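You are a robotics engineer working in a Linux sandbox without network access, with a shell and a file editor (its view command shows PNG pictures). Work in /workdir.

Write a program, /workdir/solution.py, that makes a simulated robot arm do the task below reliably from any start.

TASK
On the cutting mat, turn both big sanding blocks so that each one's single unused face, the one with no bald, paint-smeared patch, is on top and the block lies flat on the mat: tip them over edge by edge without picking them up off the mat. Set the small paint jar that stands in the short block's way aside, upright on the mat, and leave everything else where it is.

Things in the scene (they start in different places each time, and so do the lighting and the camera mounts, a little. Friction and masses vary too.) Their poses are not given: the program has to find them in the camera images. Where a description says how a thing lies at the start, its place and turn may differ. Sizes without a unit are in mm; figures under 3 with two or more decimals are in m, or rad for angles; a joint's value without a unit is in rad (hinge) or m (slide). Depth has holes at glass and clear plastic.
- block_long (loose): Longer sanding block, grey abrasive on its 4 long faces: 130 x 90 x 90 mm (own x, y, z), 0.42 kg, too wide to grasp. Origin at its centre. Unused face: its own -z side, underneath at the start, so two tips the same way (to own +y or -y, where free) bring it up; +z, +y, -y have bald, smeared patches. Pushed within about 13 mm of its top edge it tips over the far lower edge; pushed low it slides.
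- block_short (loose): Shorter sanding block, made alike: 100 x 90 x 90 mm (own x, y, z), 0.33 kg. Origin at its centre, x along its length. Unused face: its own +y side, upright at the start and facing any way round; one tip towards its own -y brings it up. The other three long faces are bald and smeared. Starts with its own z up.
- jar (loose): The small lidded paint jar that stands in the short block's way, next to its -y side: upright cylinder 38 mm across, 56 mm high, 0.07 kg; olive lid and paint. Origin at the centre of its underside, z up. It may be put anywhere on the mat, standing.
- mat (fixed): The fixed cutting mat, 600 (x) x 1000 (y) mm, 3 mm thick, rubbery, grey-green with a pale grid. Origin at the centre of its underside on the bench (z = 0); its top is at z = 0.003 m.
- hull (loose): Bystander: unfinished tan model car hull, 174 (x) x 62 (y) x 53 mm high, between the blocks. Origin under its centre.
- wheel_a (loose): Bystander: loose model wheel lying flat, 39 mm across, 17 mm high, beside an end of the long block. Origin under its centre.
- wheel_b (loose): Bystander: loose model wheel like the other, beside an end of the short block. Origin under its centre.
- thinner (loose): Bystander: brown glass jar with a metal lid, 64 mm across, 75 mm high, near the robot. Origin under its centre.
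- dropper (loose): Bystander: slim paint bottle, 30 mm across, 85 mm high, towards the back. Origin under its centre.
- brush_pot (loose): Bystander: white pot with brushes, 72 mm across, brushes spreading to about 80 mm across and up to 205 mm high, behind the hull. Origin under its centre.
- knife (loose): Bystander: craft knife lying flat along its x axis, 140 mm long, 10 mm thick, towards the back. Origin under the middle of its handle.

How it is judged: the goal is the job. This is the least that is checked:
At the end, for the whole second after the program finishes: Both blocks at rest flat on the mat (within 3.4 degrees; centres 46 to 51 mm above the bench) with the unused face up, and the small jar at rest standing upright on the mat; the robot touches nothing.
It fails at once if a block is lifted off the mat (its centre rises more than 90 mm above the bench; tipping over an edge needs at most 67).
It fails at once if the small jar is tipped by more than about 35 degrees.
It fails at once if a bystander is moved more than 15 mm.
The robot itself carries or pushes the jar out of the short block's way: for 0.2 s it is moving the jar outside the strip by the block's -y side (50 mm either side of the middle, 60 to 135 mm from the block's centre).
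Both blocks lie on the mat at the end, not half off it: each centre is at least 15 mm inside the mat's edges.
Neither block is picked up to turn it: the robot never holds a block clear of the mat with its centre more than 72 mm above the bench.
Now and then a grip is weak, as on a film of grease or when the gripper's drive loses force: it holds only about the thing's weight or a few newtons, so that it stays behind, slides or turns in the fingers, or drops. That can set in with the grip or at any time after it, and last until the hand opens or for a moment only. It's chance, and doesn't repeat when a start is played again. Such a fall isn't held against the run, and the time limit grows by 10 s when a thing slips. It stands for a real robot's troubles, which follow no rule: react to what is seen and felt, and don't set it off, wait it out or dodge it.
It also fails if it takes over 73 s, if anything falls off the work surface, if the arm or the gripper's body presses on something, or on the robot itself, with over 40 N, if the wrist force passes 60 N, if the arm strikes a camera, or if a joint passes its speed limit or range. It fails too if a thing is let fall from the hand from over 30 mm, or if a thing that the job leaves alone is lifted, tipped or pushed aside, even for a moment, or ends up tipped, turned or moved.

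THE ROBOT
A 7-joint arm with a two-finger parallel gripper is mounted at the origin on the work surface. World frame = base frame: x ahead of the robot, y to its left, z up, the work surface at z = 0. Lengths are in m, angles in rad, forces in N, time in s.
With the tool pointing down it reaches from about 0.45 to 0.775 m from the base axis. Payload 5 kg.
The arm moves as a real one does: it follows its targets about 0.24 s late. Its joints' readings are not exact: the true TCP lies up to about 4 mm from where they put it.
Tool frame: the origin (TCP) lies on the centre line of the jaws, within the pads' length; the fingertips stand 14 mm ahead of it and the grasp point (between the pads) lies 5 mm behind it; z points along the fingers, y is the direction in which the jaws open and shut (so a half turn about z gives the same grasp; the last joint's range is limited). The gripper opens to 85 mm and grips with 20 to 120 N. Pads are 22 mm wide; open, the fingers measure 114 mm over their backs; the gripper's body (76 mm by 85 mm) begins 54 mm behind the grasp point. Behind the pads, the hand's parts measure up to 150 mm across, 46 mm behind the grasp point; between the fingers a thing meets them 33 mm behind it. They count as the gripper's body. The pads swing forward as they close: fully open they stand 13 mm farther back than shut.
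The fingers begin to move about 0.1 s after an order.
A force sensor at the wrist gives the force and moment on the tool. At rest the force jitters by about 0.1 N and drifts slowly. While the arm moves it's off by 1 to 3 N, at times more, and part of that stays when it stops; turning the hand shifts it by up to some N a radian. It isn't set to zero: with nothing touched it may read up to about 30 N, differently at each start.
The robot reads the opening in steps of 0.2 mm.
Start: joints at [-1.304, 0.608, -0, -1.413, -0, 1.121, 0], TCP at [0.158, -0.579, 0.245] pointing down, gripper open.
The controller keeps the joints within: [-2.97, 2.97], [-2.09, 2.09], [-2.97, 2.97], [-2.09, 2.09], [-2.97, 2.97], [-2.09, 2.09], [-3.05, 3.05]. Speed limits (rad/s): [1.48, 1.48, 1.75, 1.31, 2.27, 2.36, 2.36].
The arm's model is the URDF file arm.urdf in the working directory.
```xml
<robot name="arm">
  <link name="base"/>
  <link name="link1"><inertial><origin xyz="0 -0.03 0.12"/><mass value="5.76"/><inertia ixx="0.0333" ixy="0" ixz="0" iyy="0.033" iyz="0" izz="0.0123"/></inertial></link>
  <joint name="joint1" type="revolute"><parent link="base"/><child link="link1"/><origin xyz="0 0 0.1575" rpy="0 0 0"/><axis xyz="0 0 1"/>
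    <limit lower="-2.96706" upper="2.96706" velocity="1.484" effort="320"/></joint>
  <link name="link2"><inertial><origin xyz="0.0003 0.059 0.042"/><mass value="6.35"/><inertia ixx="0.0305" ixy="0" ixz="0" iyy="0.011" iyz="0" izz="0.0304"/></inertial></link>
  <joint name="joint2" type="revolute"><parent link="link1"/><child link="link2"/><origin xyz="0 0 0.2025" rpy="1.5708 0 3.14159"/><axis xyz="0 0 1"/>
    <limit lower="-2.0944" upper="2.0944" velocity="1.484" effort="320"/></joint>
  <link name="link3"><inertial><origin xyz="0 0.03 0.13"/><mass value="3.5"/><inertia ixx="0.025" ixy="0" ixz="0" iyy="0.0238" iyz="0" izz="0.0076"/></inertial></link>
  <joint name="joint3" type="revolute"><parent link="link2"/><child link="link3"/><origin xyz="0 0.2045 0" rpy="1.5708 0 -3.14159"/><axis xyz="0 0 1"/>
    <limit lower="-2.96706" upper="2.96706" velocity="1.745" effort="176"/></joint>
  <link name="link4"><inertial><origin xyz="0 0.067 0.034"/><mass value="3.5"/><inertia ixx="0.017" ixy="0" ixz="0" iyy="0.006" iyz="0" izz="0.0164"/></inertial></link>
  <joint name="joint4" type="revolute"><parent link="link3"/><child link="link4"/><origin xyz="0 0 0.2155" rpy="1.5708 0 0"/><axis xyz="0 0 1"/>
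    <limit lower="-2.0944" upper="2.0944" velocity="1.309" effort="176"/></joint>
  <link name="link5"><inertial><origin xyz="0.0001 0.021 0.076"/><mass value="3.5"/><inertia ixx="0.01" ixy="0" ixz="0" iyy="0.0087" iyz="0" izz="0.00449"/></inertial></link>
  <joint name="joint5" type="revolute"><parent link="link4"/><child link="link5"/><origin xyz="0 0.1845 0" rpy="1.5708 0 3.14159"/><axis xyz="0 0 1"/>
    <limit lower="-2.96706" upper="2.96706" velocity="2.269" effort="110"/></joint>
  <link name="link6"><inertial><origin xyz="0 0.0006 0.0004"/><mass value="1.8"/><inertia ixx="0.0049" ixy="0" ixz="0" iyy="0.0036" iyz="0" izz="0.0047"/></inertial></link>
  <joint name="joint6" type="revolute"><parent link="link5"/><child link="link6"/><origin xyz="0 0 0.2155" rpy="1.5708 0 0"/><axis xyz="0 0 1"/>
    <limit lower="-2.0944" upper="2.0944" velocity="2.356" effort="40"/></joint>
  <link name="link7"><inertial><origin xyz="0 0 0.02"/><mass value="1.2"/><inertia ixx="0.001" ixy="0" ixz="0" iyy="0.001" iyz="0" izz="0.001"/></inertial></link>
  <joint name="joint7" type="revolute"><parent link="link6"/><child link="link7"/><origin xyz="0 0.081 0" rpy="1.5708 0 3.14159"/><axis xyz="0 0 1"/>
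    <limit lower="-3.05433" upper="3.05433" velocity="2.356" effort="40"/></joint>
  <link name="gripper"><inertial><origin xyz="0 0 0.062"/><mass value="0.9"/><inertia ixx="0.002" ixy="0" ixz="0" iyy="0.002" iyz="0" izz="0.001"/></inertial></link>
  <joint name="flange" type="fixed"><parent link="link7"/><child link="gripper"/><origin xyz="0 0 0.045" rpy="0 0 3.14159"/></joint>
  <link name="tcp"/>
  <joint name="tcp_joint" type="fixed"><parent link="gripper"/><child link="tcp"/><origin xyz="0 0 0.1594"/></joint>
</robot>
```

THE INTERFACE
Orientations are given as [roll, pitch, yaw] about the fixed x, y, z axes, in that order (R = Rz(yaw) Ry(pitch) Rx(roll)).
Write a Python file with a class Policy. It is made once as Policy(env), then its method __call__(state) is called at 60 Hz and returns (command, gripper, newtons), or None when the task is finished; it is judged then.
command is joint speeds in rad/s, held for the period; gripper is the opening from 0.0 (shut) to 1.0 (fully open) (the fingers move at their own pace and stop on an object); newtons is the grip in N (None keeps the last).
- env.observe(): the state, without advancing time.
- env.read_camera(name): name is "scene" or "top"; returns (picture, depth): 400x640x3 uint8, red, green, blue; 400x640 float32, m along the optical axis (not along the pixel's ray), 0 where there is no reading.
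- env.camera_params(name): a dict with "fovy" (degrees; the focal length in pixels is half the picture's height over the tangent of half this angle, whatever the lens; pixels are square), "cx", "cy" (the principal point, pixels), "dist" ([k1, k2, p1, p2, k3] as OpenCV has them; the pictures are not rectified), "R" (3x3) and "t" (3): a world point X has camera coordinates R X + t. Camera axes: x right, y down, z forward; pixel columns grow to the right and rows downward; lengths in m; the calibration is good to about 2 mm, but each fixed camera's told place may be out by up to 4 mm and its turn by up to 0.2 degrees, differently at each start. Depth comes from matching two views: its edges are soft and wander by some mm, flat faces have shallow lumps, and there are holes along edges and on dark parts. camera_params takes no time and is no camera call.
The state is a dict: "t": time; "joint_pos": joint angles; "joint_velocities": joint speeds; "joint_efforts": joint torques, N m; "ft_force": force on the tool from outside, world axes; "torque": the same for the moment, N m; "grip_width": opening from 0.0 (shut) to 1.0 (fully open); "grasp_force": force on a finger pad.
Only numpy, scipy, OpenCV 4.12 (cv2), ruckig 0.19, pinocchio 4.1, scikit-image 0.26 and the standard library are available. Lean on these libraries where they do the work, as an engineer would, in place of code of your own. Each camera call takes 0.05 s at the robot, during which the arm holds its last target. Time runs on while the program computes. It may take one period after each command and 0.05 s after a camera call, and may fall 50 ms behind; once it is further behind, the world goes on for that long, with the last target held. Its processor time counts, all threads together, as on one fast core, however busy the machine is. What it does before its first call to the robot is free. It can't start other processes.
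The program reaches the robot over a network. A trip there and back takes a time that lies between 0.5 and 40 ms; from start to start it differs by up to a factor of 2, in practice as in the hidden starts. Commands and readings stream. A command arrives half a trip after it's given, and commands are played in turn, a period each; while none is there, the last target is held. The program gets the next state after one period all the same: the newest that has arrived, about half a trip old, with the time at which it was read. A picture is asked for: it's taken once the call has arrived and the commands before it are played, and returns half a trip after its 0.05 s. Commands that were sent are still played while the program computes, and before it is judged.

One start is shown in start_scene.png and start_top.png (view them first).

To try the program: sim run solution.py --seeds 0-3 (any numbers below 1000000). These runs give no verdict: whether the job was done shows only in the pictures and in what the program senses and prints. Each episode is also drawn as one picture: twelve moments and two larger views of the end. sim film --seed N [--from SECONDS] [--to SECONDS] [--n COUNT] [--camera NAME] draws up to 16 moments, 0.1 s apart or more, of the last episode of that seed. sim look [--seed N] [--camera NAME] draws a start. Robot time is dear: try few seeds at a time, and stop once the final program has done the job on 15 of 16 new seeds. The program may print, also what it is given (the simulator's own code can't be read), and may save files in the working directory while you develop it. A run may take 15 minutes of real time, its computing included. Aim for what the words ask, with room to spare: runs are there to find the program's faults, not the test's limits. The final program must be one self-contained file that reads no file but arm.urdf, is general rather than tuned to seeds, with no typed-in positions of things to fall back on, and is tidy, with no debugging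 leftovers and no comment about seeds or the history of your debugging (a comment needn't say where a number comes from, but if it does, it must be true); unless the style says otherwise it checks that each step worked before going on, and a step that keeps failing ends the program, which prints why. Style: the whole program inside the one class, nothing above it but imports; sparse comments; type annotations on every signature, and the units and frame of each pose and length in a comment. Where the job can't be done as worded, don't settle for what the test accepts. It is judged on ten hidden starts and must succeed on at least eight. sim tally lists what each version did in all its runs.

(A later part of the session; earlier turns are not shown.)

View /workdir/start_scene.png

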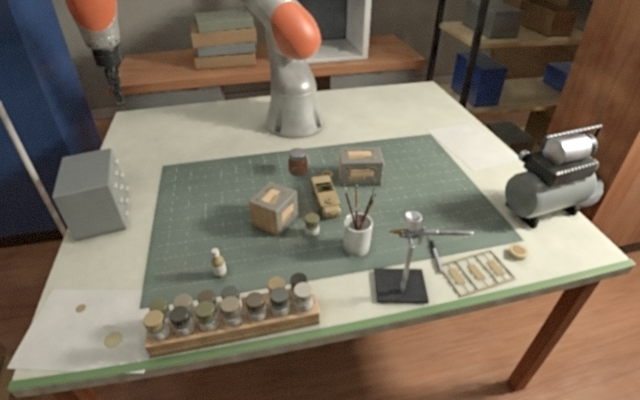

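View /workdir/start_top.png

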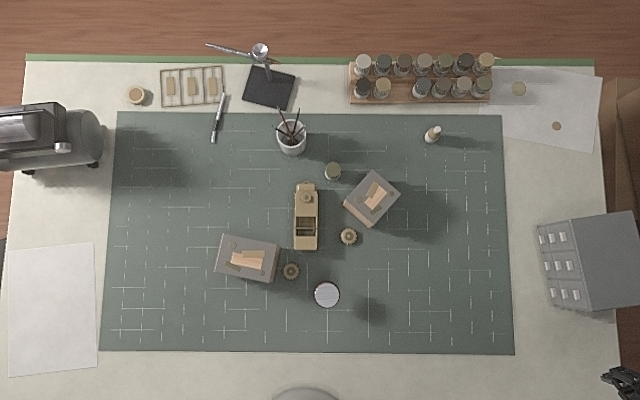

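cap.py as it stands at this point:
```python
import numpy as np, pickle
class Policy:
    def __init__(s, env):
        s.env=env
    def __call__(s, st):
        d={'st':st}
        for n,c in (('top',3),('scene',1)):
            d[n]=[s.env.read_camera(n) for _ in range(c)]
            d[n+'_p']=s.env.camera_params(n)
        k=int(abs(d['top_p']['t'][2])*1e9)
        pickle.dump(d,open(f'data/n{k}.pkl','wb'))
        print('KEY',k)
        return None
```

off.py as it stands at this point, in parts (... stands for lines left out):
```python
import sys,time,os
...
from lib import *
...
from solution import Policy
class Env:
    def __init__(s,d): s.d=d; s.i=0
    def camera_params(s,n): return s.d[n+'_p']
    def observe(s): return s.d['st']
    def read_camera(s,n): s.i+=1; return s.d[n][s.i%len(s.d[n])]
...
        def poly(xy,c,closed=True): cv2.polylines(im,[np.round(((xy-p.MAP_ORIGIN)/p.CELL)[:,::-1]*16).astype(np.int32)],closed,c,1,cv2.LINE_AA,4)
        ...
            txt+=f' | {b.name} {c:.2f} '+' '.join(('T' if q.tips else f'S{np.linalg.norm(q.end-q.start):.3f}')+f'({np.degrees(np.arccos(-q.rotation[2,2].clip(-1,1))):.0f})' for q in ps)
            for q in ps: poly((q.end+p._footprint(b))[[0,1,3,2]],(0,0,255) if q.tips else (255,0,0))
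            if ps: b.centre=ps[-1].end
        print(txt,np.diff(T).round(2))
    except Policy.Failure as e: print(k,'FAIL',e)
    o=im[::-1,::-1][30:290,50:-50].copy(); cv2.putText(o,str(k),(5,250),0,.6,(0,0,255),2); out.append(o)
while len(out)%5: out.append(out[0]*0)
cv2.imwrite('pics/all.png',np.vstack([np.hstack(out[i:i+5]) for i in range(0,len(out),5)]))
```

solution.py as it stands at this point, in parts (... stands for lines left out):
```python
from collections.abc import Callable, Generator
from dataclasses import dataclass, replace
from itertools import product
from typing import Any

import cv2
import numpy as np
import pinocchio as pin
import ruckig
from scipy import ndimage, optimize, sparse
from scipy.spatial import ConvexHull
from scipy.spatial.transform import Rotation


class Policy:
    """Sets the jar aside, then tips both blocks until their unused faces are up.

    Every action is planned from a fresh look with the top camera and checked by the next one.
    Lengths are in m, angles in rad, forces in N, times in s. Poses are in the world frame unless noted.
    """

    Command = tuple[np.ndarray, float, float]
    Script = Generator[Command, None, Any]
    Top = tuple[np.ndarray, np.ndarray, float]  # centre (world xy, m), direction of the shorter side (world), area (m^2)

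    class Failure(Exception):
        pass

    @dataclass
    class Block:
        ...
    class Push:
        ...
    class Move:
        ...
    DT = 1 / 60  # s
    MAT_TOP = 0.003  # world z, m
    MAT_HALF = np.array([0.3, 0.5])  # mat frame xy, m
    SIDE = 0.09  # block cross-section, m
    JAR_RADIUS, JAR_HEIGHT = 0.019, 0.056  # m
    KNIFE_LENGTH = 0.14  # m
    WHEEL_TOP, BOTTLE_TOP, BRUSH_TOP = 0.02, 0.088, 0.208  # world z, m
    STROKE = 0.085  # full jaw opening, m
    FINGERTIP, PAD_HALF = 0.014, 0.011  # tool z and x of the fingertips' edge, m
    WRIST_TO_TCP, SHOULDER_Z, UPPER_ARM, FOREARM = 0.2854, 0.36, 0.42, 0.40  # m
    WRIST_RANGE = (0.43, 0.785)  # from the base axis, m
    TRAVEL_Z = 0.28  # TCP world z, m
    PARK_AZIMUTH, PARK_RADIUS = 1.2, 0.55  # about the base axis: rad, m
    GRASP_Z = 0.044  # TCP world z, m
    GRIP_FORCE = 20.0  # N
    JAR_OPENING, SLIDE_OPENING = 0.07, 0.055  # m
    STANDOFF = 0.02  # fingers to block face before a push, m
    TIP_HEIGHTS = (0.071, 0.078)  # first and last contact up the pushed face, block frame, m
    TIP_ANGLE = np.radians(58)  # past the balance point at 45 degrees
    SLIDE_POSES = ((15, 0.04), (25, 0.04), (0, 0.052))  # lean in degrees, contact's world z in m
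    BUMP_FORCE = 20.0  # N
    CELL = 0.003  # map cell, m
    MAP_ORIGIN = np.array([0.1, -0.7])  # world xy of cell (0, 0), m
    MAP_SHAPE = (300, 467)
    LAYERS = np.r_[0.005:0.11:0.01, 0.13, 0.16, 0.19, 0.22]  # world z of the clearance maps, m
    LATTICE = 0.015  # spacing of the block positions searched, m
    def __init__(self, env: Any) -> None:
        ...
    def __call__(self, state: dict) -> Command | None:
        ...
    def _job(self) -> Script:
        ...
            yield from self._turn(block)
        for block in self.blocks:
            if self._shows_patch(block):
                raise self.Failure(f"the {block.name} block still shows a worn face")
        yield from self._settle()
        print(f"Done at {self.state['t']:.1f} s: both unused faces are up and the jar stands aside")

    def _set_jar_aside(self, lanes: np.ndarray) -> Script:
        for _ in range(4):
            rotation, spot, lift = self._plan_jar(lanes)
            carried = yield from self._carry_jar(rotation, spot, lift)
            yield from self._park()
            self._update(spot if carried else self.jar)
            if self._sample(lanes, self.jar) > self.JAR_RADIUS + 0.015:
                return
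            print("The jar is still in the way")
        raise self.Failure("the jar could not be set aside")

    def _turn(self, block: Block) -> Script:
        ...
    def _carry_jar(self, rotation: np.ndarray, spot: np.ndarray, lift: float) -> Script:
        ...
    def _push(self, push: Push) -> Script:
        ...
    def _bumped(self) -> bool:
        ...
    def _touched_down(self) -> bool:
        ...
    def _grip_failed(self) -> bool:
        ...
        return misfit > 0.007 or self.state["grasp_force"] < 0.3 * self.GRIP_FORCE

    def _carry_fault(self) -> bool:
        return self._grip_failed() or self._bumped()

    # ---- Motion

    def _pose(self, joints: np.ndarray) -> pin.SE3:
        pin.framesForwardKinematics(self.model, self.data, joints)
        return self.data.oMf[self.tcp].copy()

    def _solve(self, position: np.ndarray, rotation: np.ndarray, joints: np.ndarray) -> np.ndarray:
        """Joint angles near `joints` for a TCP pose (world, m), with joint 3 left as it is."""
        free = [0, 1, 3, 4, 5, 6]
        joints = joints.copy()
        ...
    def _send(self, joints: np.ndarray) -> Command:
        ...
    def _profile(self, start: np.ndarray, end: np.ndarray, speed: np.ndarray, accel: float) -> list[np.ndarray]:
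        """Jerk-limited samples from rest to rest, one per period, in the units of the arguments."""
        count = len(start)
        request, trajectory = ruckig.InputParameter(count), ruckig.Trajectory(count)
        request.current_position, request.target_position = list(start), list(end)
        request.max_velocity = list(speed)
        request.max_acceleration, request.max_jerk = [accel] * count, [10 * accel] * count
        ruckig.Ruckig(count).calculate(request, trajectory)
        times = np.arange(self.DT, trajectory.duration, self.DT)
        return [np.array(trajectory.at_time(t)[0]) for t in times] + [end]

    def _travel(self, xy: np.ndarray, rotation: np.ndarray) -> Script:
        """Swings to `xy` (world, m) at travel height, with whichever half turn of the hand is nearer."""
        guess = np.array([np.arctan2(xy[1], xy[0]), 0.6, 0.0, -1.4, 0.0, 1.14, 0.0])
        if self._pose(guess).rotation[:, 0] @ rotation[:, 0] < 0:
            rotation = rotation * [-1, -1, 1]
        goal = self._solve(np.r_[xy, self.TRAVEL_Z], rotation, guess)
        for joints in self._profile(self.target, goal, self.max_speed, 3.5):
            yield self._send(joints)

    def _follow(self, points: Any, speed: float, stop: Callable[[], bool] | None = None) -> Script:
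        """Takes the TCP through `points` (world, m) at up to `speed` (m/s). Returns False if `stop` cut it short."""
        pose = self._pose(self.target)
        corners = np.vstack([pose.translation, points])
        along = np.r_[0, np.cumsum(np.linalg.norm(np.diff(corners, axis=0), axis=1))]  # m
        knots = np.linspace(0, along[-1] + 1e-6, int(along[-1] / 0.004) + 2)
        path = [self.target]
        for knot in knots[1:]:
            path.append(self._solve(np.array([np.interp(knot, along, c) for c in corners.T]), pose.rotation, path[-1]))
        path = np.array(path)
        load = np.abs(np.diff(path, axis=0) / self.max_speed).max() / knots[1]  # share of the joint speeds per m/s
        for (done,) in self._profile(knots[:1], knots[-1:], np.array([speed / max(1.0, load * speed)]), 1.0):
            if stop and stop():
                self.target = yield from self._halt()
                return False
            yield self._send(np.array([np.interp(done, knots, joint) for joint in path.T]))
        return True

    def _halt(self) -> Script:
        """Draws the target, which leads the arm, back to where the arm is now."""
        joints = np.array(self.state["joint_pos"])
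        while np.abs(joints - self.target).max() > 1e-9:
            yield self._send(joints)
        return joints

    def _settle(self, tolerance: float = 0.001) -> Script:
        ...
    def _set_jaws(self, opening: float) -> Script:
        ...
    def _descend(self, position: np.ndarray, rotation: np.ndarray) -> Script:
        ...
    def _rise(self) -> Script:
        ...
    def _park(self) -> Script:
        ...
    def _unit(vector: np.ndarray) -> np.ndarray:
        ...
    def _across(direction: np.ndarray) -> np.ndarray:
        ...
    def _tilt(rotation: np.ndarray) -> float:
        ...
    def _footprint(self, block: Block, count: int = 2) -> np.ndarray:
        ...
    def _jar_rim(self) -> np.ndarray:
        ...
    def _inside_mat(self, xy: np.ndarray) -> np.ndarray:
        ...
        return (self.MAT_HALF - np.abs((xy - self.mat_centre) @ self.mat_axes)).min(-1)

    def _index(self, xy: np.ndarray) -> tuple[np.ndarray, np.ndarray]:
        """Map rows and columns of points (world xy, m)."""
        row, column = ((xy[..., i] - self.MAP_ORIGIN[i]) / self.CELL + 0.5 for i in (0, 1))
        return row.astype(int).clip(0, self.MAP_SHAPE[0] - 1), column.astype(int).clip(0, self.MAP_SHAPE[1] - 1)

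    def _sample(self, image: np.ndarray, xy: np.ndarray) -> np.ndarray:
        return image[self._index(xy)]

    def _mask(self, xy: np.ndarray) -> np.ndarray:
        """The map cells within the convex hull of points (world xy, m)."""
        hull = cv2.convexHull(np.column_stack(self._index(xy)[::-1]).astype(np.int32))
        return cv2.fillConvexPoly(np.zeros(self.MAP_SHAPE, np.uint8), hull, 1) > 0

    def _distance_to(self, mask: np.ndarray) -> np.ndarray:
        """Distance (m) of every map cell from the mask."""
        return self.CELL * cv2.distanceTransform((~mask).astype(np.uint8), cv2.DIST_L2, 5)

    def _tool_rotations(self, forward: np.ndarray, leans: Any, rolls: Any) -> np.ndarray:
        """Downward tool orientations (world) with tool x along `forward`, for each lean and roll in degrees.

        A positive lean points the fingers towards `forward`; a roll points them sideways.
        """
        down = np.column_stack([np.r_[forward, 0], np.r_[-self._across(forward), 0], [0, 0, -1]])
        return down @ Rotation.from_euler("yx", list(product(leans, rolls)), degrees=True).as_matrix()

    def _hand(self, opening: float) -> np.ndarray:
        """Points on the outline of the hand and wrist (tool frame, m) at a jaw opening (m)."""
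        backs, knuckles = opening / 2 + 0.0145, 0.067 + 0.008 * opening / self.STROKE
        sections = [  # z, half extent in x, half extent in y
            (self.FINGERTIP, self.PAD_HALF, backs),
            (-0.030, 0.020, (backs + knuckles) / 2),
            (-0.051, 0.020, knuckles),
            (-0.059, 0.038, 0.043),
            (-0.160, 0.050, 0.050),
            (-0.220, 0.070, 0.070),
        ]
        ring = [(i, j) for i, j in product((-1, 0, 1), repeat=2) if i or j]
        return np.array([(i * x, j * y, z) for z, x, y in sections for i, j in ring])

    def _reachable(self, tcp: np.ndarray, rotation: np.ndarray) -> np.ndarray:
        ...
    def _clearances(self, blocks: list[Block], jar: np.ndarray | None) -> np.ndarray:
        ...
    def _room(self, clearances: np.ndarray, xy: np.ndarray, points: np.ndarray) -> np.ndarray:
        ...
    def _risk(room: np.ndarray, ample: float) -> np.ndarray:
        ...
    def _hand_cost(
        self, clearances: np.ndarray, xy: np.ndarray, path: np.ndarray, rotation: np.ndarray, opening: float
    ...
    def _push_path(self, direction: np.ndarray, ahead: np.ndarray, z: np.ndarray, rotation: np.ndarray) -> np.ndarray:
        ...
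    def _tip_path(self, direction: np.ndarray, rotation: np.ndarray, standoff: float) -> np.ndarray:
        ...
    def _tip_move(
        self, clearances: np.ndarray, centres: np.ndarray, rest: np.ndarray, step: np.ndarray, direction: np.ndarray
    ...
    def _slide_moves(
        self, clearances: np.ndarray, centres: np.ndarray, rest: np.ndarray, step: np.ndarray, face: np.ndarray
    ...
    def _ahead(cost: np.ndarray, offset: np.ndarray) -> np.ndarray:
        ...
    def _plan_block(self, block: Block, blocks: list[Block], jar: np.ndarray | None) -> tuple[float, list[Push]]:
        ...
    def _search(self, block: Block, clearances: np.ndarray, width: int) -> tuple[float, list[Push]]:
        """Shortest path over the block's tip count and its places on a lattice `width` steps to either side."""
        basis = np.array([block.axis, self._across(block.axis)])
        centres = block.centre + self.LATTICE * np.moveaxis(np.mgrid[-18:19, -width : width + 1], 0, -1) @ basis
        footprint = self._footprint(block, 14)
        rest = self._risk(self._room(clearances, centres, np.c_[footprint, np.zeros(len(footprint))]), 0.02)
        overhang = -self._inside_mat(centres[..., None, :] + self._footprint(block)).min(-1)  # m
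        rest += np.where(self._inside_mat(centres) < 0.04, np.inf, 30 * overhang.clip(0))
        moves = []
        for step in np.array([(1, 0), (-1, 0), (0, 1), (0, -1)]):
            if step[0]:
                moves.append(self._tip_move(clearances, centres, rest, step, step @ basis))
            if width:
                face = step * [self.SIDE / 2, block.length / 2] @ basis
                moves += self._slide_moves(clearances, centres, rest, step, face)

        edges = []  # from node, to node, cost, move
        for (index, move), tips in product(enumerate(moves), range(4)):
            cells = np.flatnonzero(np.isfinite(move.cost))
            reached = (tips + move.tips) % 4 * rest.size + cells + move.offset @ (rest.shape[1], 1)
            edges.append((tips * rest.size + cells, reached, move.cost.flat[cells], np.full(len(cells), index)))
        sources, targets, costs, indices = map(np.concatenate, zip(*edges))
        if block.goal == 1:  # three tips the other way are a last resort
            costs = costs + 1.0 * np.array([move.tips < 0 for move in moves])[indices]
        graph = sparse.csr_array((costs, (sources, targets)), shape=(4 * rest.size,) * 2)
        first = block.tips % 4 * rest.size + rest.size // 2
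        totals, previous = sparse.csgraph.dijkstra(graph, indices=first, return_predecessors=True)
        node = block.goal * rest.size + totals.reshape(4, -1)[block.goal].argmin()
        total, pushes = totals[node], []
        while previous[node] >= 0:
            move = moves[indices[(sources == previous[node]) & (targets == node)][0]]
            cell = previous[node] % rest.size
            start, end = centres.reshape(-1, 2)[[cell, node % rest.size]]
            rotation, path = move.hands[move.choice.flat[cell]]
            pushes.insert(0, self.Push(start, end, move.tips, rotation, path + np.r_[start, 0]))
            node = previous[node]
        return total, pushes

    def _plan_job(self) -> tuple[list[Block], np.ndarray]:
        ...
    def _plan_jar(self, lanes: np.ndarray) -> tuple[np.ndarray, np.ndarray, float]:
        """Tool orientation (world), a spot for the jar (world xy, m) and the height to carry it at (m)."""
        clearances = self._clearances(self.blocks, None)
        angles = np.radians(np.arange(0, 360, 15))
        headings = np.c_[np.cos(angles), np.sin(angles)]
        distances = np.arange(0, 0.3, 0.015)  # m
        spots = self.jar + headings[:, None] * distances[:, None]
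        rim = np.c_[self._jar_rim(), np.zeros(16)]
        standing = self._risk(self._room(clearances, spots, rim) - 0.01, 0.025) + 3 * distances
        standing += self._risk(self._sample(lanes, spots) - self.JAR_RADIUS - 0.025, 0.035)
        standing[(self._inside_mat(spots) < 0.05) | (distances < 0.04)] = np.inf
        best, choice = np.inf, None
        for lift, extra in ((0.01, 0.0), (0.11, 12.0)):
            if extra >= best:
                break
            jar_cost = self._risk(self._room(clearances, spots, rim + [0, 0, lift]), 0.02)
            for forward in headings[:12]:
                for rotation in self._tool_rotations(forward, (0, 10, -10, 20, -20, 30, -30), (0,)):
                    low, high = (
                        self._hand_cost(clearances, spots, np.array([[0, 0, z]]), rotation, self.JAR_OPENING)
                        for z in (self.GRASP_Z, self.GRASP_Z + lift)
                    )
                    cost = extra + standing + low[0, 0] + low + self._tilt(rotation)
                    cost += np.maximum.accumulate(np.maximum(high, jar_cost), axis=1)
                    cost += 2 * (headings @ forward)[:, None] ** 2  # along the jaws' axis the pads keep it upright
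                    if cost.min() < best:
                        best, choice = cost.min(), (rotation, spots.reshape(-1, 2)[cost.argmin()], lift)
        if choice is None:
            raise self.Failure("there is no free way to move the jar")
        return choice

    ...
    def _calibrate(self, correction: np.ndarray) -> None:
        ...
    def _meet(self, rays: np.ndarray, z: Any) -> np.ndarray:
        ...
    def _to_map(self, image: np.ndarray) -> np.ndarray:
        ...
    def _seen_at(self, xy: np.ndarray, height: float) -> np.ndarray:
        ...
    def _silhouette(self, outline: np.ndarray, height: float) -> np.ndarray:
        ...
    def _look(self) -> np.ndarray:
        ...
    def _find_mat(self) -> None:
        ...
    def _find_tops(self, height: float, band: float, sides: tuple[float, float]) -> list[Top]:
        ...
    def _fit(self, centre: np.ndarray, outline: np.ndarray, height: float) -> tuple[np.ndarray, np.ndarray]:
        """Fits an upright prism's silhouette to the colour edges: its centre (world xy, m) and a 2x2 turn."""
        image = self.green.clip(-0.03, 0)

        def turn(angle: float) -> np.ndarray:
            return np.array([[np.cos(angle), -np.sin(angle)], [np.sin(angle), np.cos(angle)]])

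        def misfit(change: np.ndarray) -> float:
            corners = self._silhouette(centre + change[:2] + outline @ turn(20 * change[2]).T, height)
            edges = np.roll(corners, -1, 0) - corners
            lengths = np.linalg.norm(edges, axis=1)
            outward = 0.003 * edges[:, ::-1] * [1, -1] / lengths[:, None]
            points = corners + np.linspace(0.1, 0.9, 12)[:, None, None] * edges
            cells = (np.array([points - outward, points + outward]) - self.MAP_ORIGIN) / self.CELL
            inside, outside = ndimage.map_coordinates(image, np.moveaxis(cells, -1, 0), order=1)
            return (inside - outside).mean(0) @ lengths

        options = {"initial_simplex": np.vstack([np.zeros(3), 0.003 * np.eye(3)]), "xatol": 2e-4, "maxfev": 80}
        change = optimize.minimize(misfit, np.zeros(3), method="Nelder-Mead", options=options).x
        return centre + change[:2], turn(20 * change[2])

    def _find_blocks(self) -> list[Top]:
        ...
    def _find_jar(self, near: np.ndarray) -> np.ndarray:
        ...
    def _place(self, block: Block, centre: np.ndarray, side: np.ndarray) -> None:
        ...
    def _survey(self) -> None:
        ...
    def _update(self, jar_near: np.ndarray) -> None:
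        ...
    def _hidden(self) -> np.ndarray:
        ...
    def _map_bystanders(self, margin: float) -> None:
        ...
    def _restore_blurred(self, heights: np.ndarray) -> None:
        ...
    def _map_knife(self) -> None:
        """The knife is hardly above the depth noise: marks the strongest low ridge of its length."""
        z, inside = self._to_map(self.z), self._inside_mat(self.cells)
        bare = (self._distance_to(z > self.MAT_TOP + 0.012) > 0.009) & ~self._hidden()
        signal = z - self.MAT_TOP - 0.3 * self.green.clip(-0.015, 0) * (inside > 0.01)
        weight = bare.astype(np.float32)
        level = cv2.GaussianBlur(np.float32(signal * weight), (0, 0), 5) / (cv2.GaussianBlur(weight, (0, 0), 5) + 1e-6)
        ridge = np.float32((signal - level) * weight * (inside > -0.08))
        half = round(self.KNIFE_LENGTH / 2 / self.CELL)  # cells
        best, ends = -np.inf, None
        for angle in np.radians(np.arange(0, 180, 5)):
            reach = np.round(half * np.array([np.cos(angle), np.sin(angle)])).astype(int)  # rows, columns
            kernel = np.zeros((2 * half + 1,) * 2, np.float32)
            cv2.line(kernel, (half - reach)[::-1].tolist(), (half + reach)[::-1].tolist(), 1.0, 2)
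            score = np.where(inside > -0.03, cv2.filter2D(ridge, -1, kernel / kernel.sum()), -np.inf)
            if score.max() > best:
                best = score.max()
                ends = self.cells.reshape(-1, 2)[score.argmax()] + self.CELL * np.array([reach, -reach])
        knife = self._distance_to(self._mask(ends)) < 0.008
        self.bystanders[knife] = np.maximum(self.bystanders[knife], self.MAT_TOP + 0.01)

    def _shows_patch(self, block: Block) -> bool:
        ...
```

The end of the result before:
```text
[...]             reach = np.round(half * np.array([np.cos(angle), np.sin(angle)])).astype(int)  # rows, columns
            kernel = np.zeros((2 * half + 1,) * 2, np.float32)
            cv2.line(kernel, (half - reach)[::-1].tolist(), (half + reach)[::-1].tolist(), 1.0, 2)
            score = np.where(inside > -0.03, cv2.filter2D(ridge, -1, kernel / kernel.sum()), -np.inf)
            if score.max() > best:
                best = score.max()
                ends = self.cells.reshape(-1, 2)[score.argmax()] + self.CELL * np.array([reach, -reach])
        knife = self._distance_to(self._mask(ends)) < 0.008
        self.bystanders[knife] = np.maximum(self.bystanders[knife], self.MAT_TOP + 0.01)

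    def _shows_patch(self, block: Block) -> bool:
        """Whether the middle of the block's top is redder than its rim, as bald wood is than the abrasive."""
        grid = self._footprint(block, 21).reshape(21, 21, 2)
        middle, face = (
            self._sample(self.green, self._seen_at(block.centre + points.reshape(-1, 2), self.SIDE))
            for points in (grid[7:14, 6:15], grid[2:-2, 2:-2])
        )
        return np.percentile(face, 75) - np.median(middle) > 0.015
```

```bash
cd /workdir; cat > e7.py <<'E'
exec(open('ed.py').read())
rep("# centre (world xy, m), direction of the shorter side (world), area (m^2)","# centre (world xy, m), shorter side's direction (world), area (m^2)")
rep("self.target = yield from self._halt()","yield from self._halt()")
rep('''            yield self._send(joints)
        return joints
''','''            yield self._send(joints)
''')
rep("costs + 1.0 * np","costs + np")
rep("import ruckig\n","import ruckig\nfrom numpy.typing import ArrayLike\n")
rep("points: Any,","points: ArrayLike,"); rep("leans: Any, rolls: Any","leans: ArrayLike, rolls: ArrayLike"); rep("z: Any","z: float | np.ndarray")
rep('''lanes: np.ndarray) -> Script:
''','''lanes: np.ndarray) -> Script:
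        """`lanes` maps the distance (m) from the ground that the blocks will need."""
''')
rep('''        """Jerk-limited''','''        """Jerk-limited''')
rep('''    def _sample(self, image: np.ndarray, xy: np.ndarray) -> np.ndarray:
''','''    def _sample(self, image: np.ndarray, xy: np.ndarray) -> np.ndarray:
        """A map's values at points (world xy, m)."""
''')
rep('''    def _pose(self, joints: np.ndarray) -> pin.SE3:
''','''    def _pose(self, joints: np.ndarray) -> pin.SE3:
        """The TCP pose (world, m) at joint angles (rad)."""
''')
rep("sections = [  # z, half extent in x, half extent in y","sections = [  # tool z, half extent in x, half extent in y; m")
rep("spots = self.jar + headings[:, None] * distances[:, None]","spots = self.jar + headings[:, None] * distances[:, None]  # world xy, m")
rep("for lift, extra in ((0.01, 0.0), (0.11, 12.0)):","for lift, extra in ((0.01, 0.0), (0.11, 12.0)):  # m, cost: over other things only if there is no way round")
rep('''        centres = block.centre + self.LATTICE * np.moveaxis(np.mgrid[-18:19, -width : width + 1], 0, -1) @ basis
''','''        lattice = np.moveaxis(np.mgrid[-18:19, -width : width + 1], 0, -1)
        centres = block.centre + self.LATTICE * lattice @ basis  # world xy, m
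''')
rep("face = step * [self.SIDE / 2, block.length / 2] @ basis","face = step * [self.SIDE / 2, block.length / 2] @ basis  # world axes, m")
rep("self.CELL * np.array([reach, -reach])","self.CELL * np.array([reach, -reach])  # world, m")
rep('''        """Fits an upright prism's silhouette to the colour edges: its centre (world xy, m) and a 2x2 turn."""''','''        """Fits an upright prism's silhouette to the colour edges: its centre (world xy, m) and a 2x2 turn.

        `centre` is a first guess (world xy, m), `outline` is taken from it (world axes, m), `height` is in m.
        """''')
open('solution.py','w').write(s)
E
python e7.py; awk 'length>120{print FILENAME": "FNR": "length}' solution.py
cat > o6.py <<'E'
exec(open('off.py').read().split('ks=')[0])
from scipy import ndimage as ni
class P(Policy):
    def _restore_blurred(s,h):
        l,n=ni.label((h>0)&(s._inside_mat(s.cells)>-.005))
        print(k,sorted([(int(h[l==i].max()*1000),int((l==i).sum())) for i in range(1,n+1)]))
        super()._restore_blurred(h)
for k in [k for k in range(36) if k!=11]:
    P(Env(load(k)))._survey()
E
export OMP_NUM_THREADS=1 OPENBLAS_NUM_THREADS=1; python o6.py
```

```text
0 [(15, 3), (18, 110), (19, 103), (23, 10), (24, 6), (57, 1348), (80, 322), (83, 148), (137, 598)]
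1 [(19, 78), (20, 98), (56, 1286), (80, 312), (83, 168), (124, 695)]
2 [(12, 2), (12, 2), (16, 37), (19, 97), (19, 102), (22, 43), (55, 1220), (80, 302), (86, 183), (110, 779)]
3 [(18, 114), (19, 108), (54, 1278), (79, 377), (81, 143), (129, 72), (130, 733)]
4 [(16, 90), (19, 114), (54, 1263), (80, 317), (86, 154), (119, 635), (144, 99)]
5 [(19, 114), (20, 115), (54, 1304), (79, 312), (83, 163), (114, 741)]
6 [(19, 107), (19, 126), (53, 17), (55, 1257), (78, 336), (87, 190), (120, 732), (121, 9)]
7 [(16, 186), (18, 117), (19, 96), (55, 1292), (81, 362), (83, 173), (113, 789), (120, 17), (174, 4)]
8 [(18, 102), (19, 93), (45, 1), (57, 1278), (80, 325), (81, 151), (118, 720)]
9 [(18, 99), (21, 109), (56, 1323), (80, 327), (83, 154), (120, 675)]
10 [(13, 2), (17, 104), (19, 90), (55, 1241), (80, 351), (83, 144), (119, 723), (136, 47)]
12 [(18, 97), (19, 117), (55, 1232), (80, 366), (85, 193), (113, 776)]
13 [(18, 117), (20, 114), (57, 1302), (79, 348), (86, 208), (132, 765), (139, 64)]
14 [(18, 103), (19, 112), (30, 12), (34, 2), (40, 6), (54, 1245), (81, 201), (81, 354), (124, 702)]
15 [(14, 15), (17, 103), (18, 11), (19, 96), (50, 15), (53, 1262), (80, 328), (82, 56), (85, 207), (119, 728)]
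16 [(18, 110), (19, 119), (53, 1240), (80, 339), (84, 181), (100, 3), (126, 687)]
17 [(19, 99), (19, 104), (27, 2), (54, 1228), (80, 323), (86, 176), (122, 648)]
18 [(16, 92), (18, 97), (42, 13), (53, 1292), (79, 335), (83, 167), (108, 748)]
19 [(17, 86), (20, 119), (54, 1286), (78, 352), (83, 173), (125, 702), (143, 101)]
20 [(15, 1), (15, 4), (17, 98), (18, 96), (57, 1282), (80, 335), (81, 137), (128, 784)]
21 [(13, 4), (13, 7), (14, 15), (14, 111), (18, 101), (19, 126), (55, 1263), (79, 334), (84, 197), (112, 753), (182, 217)]
22 [(18, 86), (19, 95), (58, 1291), (78, 314), (82, 160), (121, 751)]
23 [(13, 3), (17, 100), (17, 106), (53, 1307), (78, 333), (86, 181), (100, 6), (131, 759)]
24 [(17, 101), (17, 110), (41, 23), (55, 1308), (81, 315), (84, 173), (139, 36), (140, 655)]
25 [(16, 80), (19, 115), (54, 1283), (80, 316), (85, 204), (123, 797)]
26 [(14, 8), (17, 93), (18, 112), (54, 1212), (79, 347), (84, 176), (118, 834)]
27 [(17, 1), (17, 1), (17, 1), (18, 102), (20, 104), (26, 2), (35, 11), (55, 1252), (79, 367), (84, 170), (120, 648)]
28 [(13, 1), (18, 93), (18, 121), (57, 1243), (80, 332), (83, 156), (120, 18), (132, 4), (135, 754)]
29 [(18, 102), (19, 99), (28, 2), (55, 1282), (81, 336), (83, 184), (133, 743)]
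30 [(18, 106), (18, 119), (43, 1), (54, 1278), (79, 353), (85, 212), (121, 735)]
31 [(14, 6), (18, 128), (19, 105), (53, 1285), (80, 310), (83, 186), (116, 921)]
32 [(16, 78), (17, 89), (55, 1278), (79, 365), (85, 180), (113, 798)]
33 [(18, 88), (20, 108), (56, 1285), (79, 312), (87, 206), (122, 839), (137, 55)]
34 [(19, 89), (20, 98), (55, 1295), (81, 385), (84, 178), (113, 786)]
35 [(19, 109), (21, 124), (37, 173), (40, 11), (53, 1272), (78, 355), (84, 191), (121, 6), (132, 731)]
```

```bash
cd /workdir; sim run solution.py --seeds 100-103; sim run solution.py --seeds 104-107; sim look --seed 100 --camera top
```

```text
seed 100: ran (38.02 s, 0.82 s of it while the program computed)
  peaks (forces smoothed over 0.04 s; joint_speed as a share of its limit): {'wrist_N': 7.75, 'joint_speed': 0.75}
  printed:
    Done at 36.7 s: both unused faces are up and the jar stands aside
seed 101: ran (47.19 s, 1.57 s of it while the program computed)
  peaks (forces smoothed over 0.04 s; joint_speed as a share of its limit): {'wrist_N': 3.96, 'joint_speed': 0.75}
  printed:
    Done at 45.9 s: both unused faces are up and the jar stands aside
seed 102: ran (37.96 s, 0.82 s of it while the program computed)
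  peaks (forces smoothed over 0.04 s; joint_speed as a share of its limit): {'wrist_N': 4.84, 'joint_speed': 0.75}
  printed:
    Done at 36.6 s: both unused faces are up and the jar stands aside
seed 103: ran (46.02 s, 1.67 s of it while the program computed)
  peaks (forces smoothed over 0.04 s; joint_speed as a share of its limit): {'wrist_N': 8.58, 'joint_speed': 0.75}
  printed:
    Done at 44.7 s: both unused faces are up and the jar stands aside
seed 100 drawn, picture: /workdir/pics/film_48_100.png
seed 101 drawn, picture: /workdir/pics/film_48_101.png
seed 102 drawn, picture: /workdir/pics/film_48_102.png
seed 103 drawn, picture: /workdir/pics/film_48_103.png
4 run
seed 104: ran (2.28 s, 0.55 s of it while the program computed)
  peaks (forces smoothed over 0.04 s; joint_speed as a share of its limit): {'wrist_N': 0.03, 'joint_speed': 0.0}
  printed:
    Stopped at 0.0 s: there is no room to turn both blocks
seed 105: ran (38.27 s, 0.98 s of it while the program computed)
  peaks (forces smoothed over 0.04 s; joint_speed as a share of its limit): {'wrist_N': 5.42, 'joint_speed': 0.75}
  printed:
    Done at 36.9 s: both unused faces are up and the jar stands aside
seed 106: ran (37.86 s, 0.86 s of it while the program computed)
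  peaks (forces smoothed over 0.04 s; joint_speed as a share of its limit): {'wrist_N': 6.01, 'joint_speed': 0.75}
  printed:
    Done at 36.5 s: both unused faces are up and the jar stands aside
seed 107: ran (36.98 s, 1.02 s of it while the program computed)
  peaks (forces smoothed over 0.04 s; joint_speed as a share of its limit): {'wrist_N': 5.19, 'joint_speed': 0.75}
  printed:
    Done at 35.7 s: both unused faces are up and the jar stands aside
seed 105 drawn, picture: /workdir/pics/film_52_105.png
seed 106 drawn, picture: /workdir/pics/film_52_106.png
seed 107 drawn, picture: /workdir/pics/film_52_107.png
4 run
picture: /workdir/pics/look_2.png
```

```bash
cd /workdir; cat > capture.sh <<'E'
sim run cap.py --seeds $1 > cap.log; python - <<'F'
import re,os
t=open('cap.log').read()
for s,k in re.findall(r'seed (\d+):.*?KEY (\d+)',t,re.S): os.rename(f'data/n{k}.pkl',f'data/c{s}.pkl')
F
E
bash capture.sh 104; python off.py 104; python -c "
import cv2;i=cv2.imread('pics/all.png');w=i.shape[1]//5
cv2.imwrite('pics/all.png',cv2.resize(i[:,:w],None,fx=3.5,fy=3.5,interpolation=2))"
```

View /workdir/pics/all.png

```text
104 FAIL there is no room to turn both blocks
```

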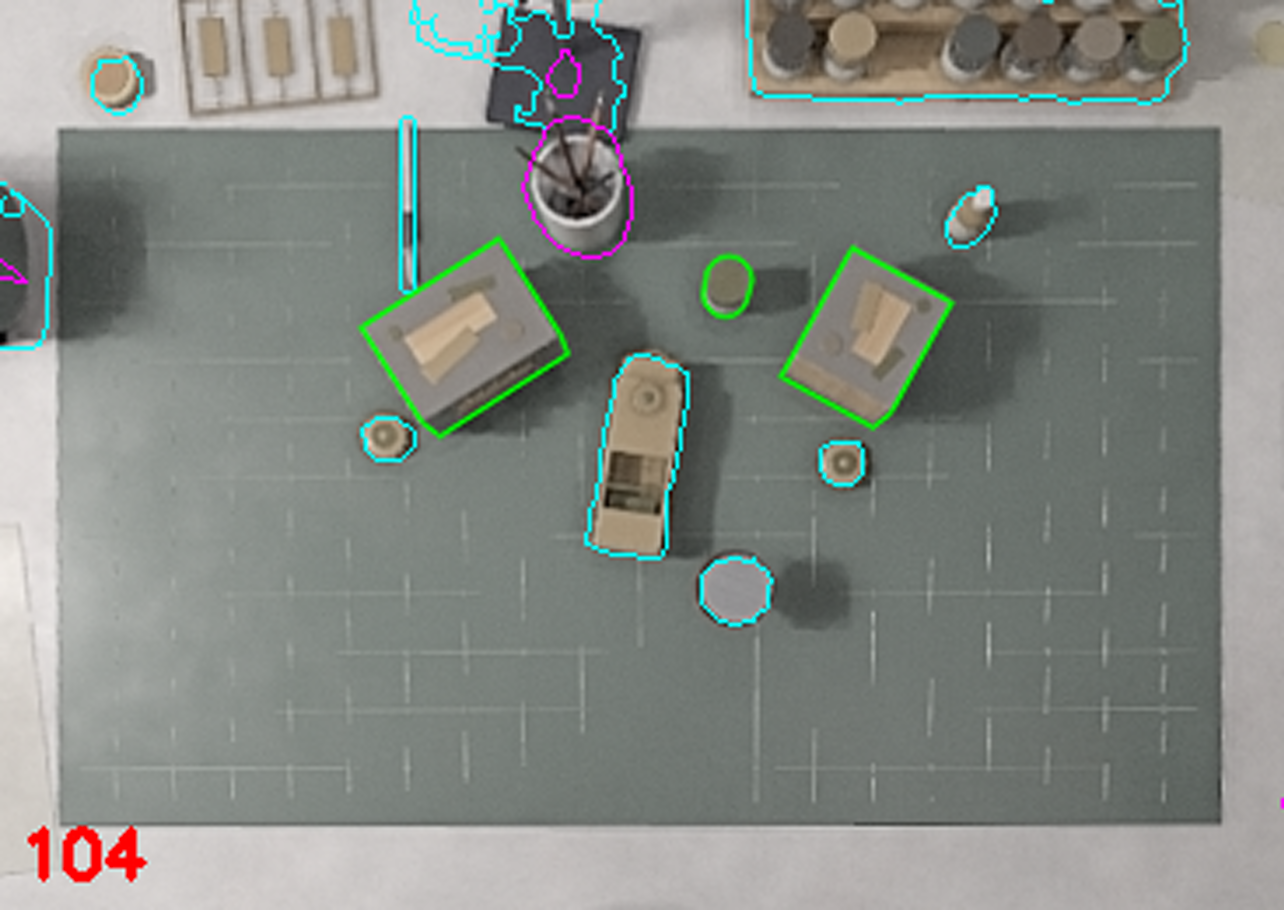

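```bash
cd /workdir; sim run solution.py --seeds 108-111; sim run solution.py --seeds 112-115
```

```text
seed 108: ran (39.36 s, 1.77 s of it while the program computed)
  peaks (forces smoothed over 0.04 s; joint_speed as a share of its limit): {'wrist_N': 4.5, 'joint_speed': 0.75}
  printed:
    Done at 38.0 s: both unused faces are up and the jar stands aside
seed 109: ran (37.58 s, 0.78 s of it while the program computed)
  peaks (forces smoothed over 0.04 s; joint_speed as a share of its limit): {'wrist_N': 4.9, 'joint_speed': 0.75}
  printed:
    Done at 36.3 s: both unused faces are up and the jar stands aside
seed 110: ran (38.98 s, 1.12 s of it while the program computed)
  peaks (forces smoothed over 0.04 s; joint_speed as a share of its limit): {'wrist_N': 5.44, 'joint_speed': 0.75}
  printed:
    Done at 37.7 s: both unused faces are up and the jar stands aside
seed 111: ran (62.58 s, 1.77 s of it while the program computed)
  peaks (forces smoothed over 0.04 s; joint_speed as a share of its limit): {'wrist_N': 7.88, 'joint_speed': 0.75}
  printed:
    Done at 61.3 s: both unused faces are up and the jar stands aside
seed 108 drawn, picture: /workdir/pics/film_57_108.png
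seed 109 drawn, picture: /workdir/pics/film_57_109.png
seed 110 drawn, picture: /workdir/pics/film_57_110.png
seed 111 drawn, picture: /workdir/pics/film_57_111.png
4 run
seed 112: ran (37.43 s, 0.65 s of it while the program computed)
  peaks (forces smoothed over 0.04 s; joint_speed as a share of its limit): {'wrist_N': 4.27, 'joint_speed': 0.75}
  printed:
    Done at 36.1 s: both unused faces are up and the jar stands aside
seed 113: ran (36.05 s, 0.73 s of it while the program computed)
  peaks (forces smoothed over 0.04 s; joint_speed as a share of its limit): {'wrist_N': 7.14, 'joint_speed': 0.75}
  printed:
    Done at 34.7 s: both unused faces are up and the jar stands aside
seed 114: ran (37.48 s, 0.72 s of it while the program computed)
  peaks (forces smoothed over 0.04 s; joint_speed as a share of its limit): {'wrist_N': 6.52, 'joint_speed': 0.75}
  printed:
    Done at 36.2 s: both unused faces are up and the jar stands aside
seed 115: ran (38.83 s, 0.91 s of it while the program computed)
  peaks (forces smoothed over 0.04 s; joint_speed as a share of its limit): {'wrist_N': 6.66, 'joint_speed': 0.75}
  printed:
    Done at 37.5 s: both unused faces are up and the jar stands aside
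seed 112 drawn, picture: /workdir/pics/film_61_112.png
seed 113 drawn, picture: /workdir/pics/film_61_113.png
seed 114 drawn, picture: /workdir/pics/film_61_114.png
seed 115 drawn, picture: /workdir/pics/film_61_115.png
4 run
```

```bash
cd /workdir; cat > chk.py <<'E'
import subprocess,glob,cv2,numpy as np,re
out=[];ends=[]
for s in [s for s in range(100,116) if s!=104]:
    f=re.search(r'(/workdir\S+png)',subprocess.run(f'sim look --seed {s} --camera top',shell=True,capture_output=True,text=True).stdout)[1]
    a=cv2.imread(f); e=cv2.imread(glob.glob(f'pics/film_*_{s}.png')[0])[675:,:600]
    sift=cv2.SIFT_create(); (ka,da),(ke,de)=(sift.detectAndCompute(x,None) for x in (a,e))
    m=[x for x,y in cv2.BFMatcher().knnMatch(da,de,2) if x.distance<.75*y.distance]
    M,_=cv2.estimateAffinePartial2D(np.float32([ka[x.queryIdx].pt for x in m]),np.float32([ke[x.trainIdx].pt for x in m]))
    a=cv2.warpAffine(a,M,(600,e.shape[0]))
    ga,ge=(cv2.GaussianBlur(cv2.cvtColor(x,cv2.COLOR_BGR2GRAY),(0,0),.7) for x in (a,e))
    d=cv2.convertScaleAbs(np.dstack([ga,ga,ge]),alpha=1.9,beta=-70)
    for L,im in ((out,d),(ends,e)):
        im=im[90:400,50:530].copy(); cv2.putText(im,str(s),(5,300),0,.7,(0,0,255),2); L.append(im)
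for n,L in (('df',out),('all',ends)):
    L.append(L[0]*0); cv2.imwrite(f'pics/{n}.png',np.vstack([np.hstack(L[i:i+4]) for i in range(0,16,4)]))
E
python chk.py; sim tally
```

View /workdir/pics/all.png

View /workdir/pics/df.png

```text
version 1, cap.py: 4 runs, on seeds 0-3; peak wrist force 0 N, highest fall 0 mm, largest shift of a thing to be left alone 0 mm
version 2, cap.py: 8 runs, on seeds 4-11; peak wrist force 0 N, highest fall 0 mm, largest shift of a thing to be left alone 0 mm
version 3, cap.py: 25 runs, on seeds 12-35,104; peak wrist force 0 N, highest fall 0 mm, largest shift of a thing to be left alone 0 mm
version 4, dev.py: 2 runs, on seeds 12-13; peak wrist force 9 N, highest fall 4 mm, largest shift of a thing to be left alone 0 mm
version 5, dev.py: 4 runs, on seeds 10,19-20,34; peak wrist force 8 N, highest fall 4 mm, largest shift of a thing to be left alone 0 mm
version 6, inj.py: 1 runs, on seeds 14; peak wrist force 26 N, highest fall 4 mm, largest shift of a thing to be left alone 0 mm
version 7, inj.py: 1 runs, on seeds 15; peak wrist force 14 N, highest fall 4 mm, largest shift of a thing to be left alone 0 mm
version 8, solution.py as it stands: 16 runs, on seeds 100-115; peak wrist force 9 N, highest fall 4 mm, largest shift of a thing to be left alone 0 mm
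```

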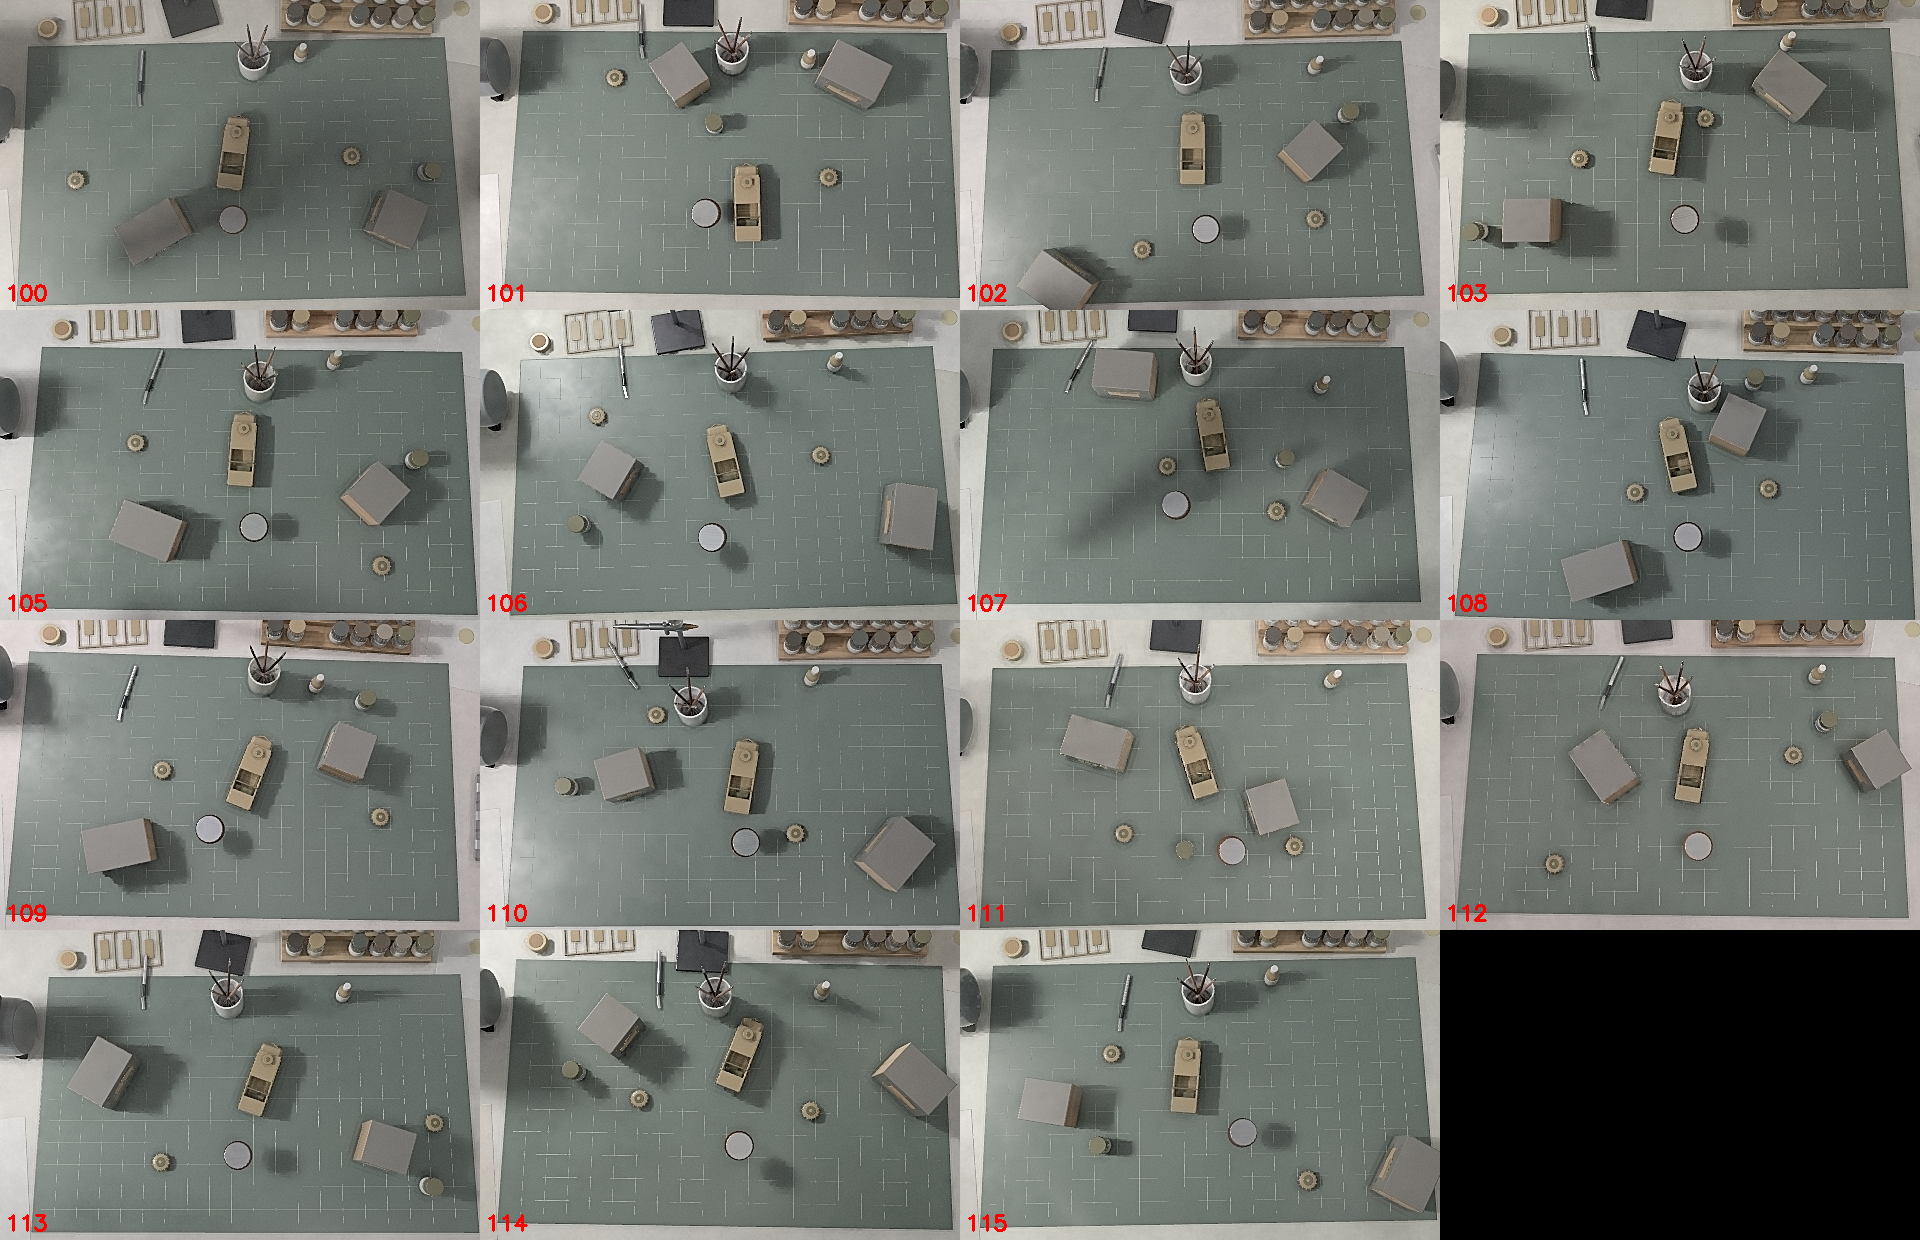

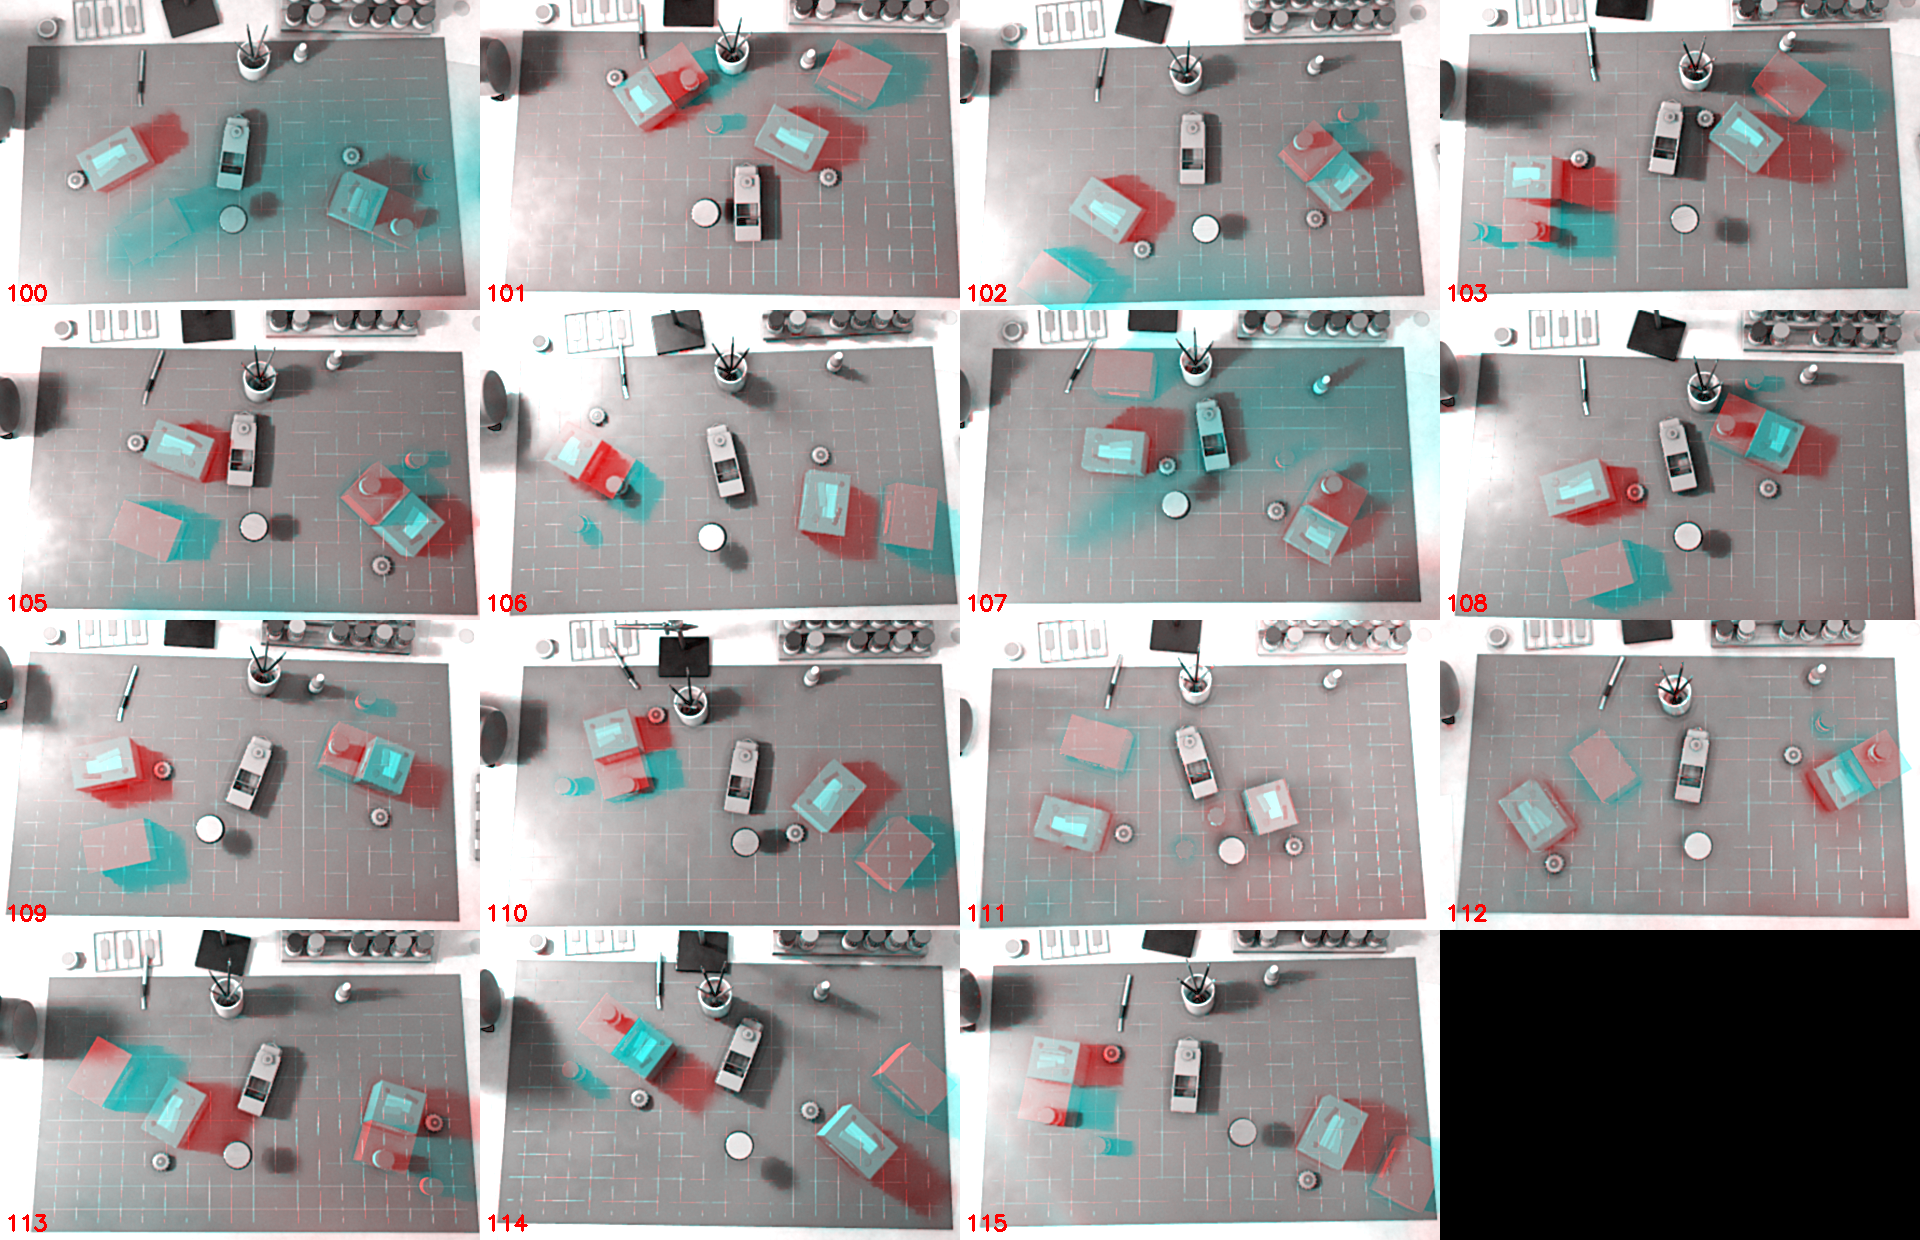

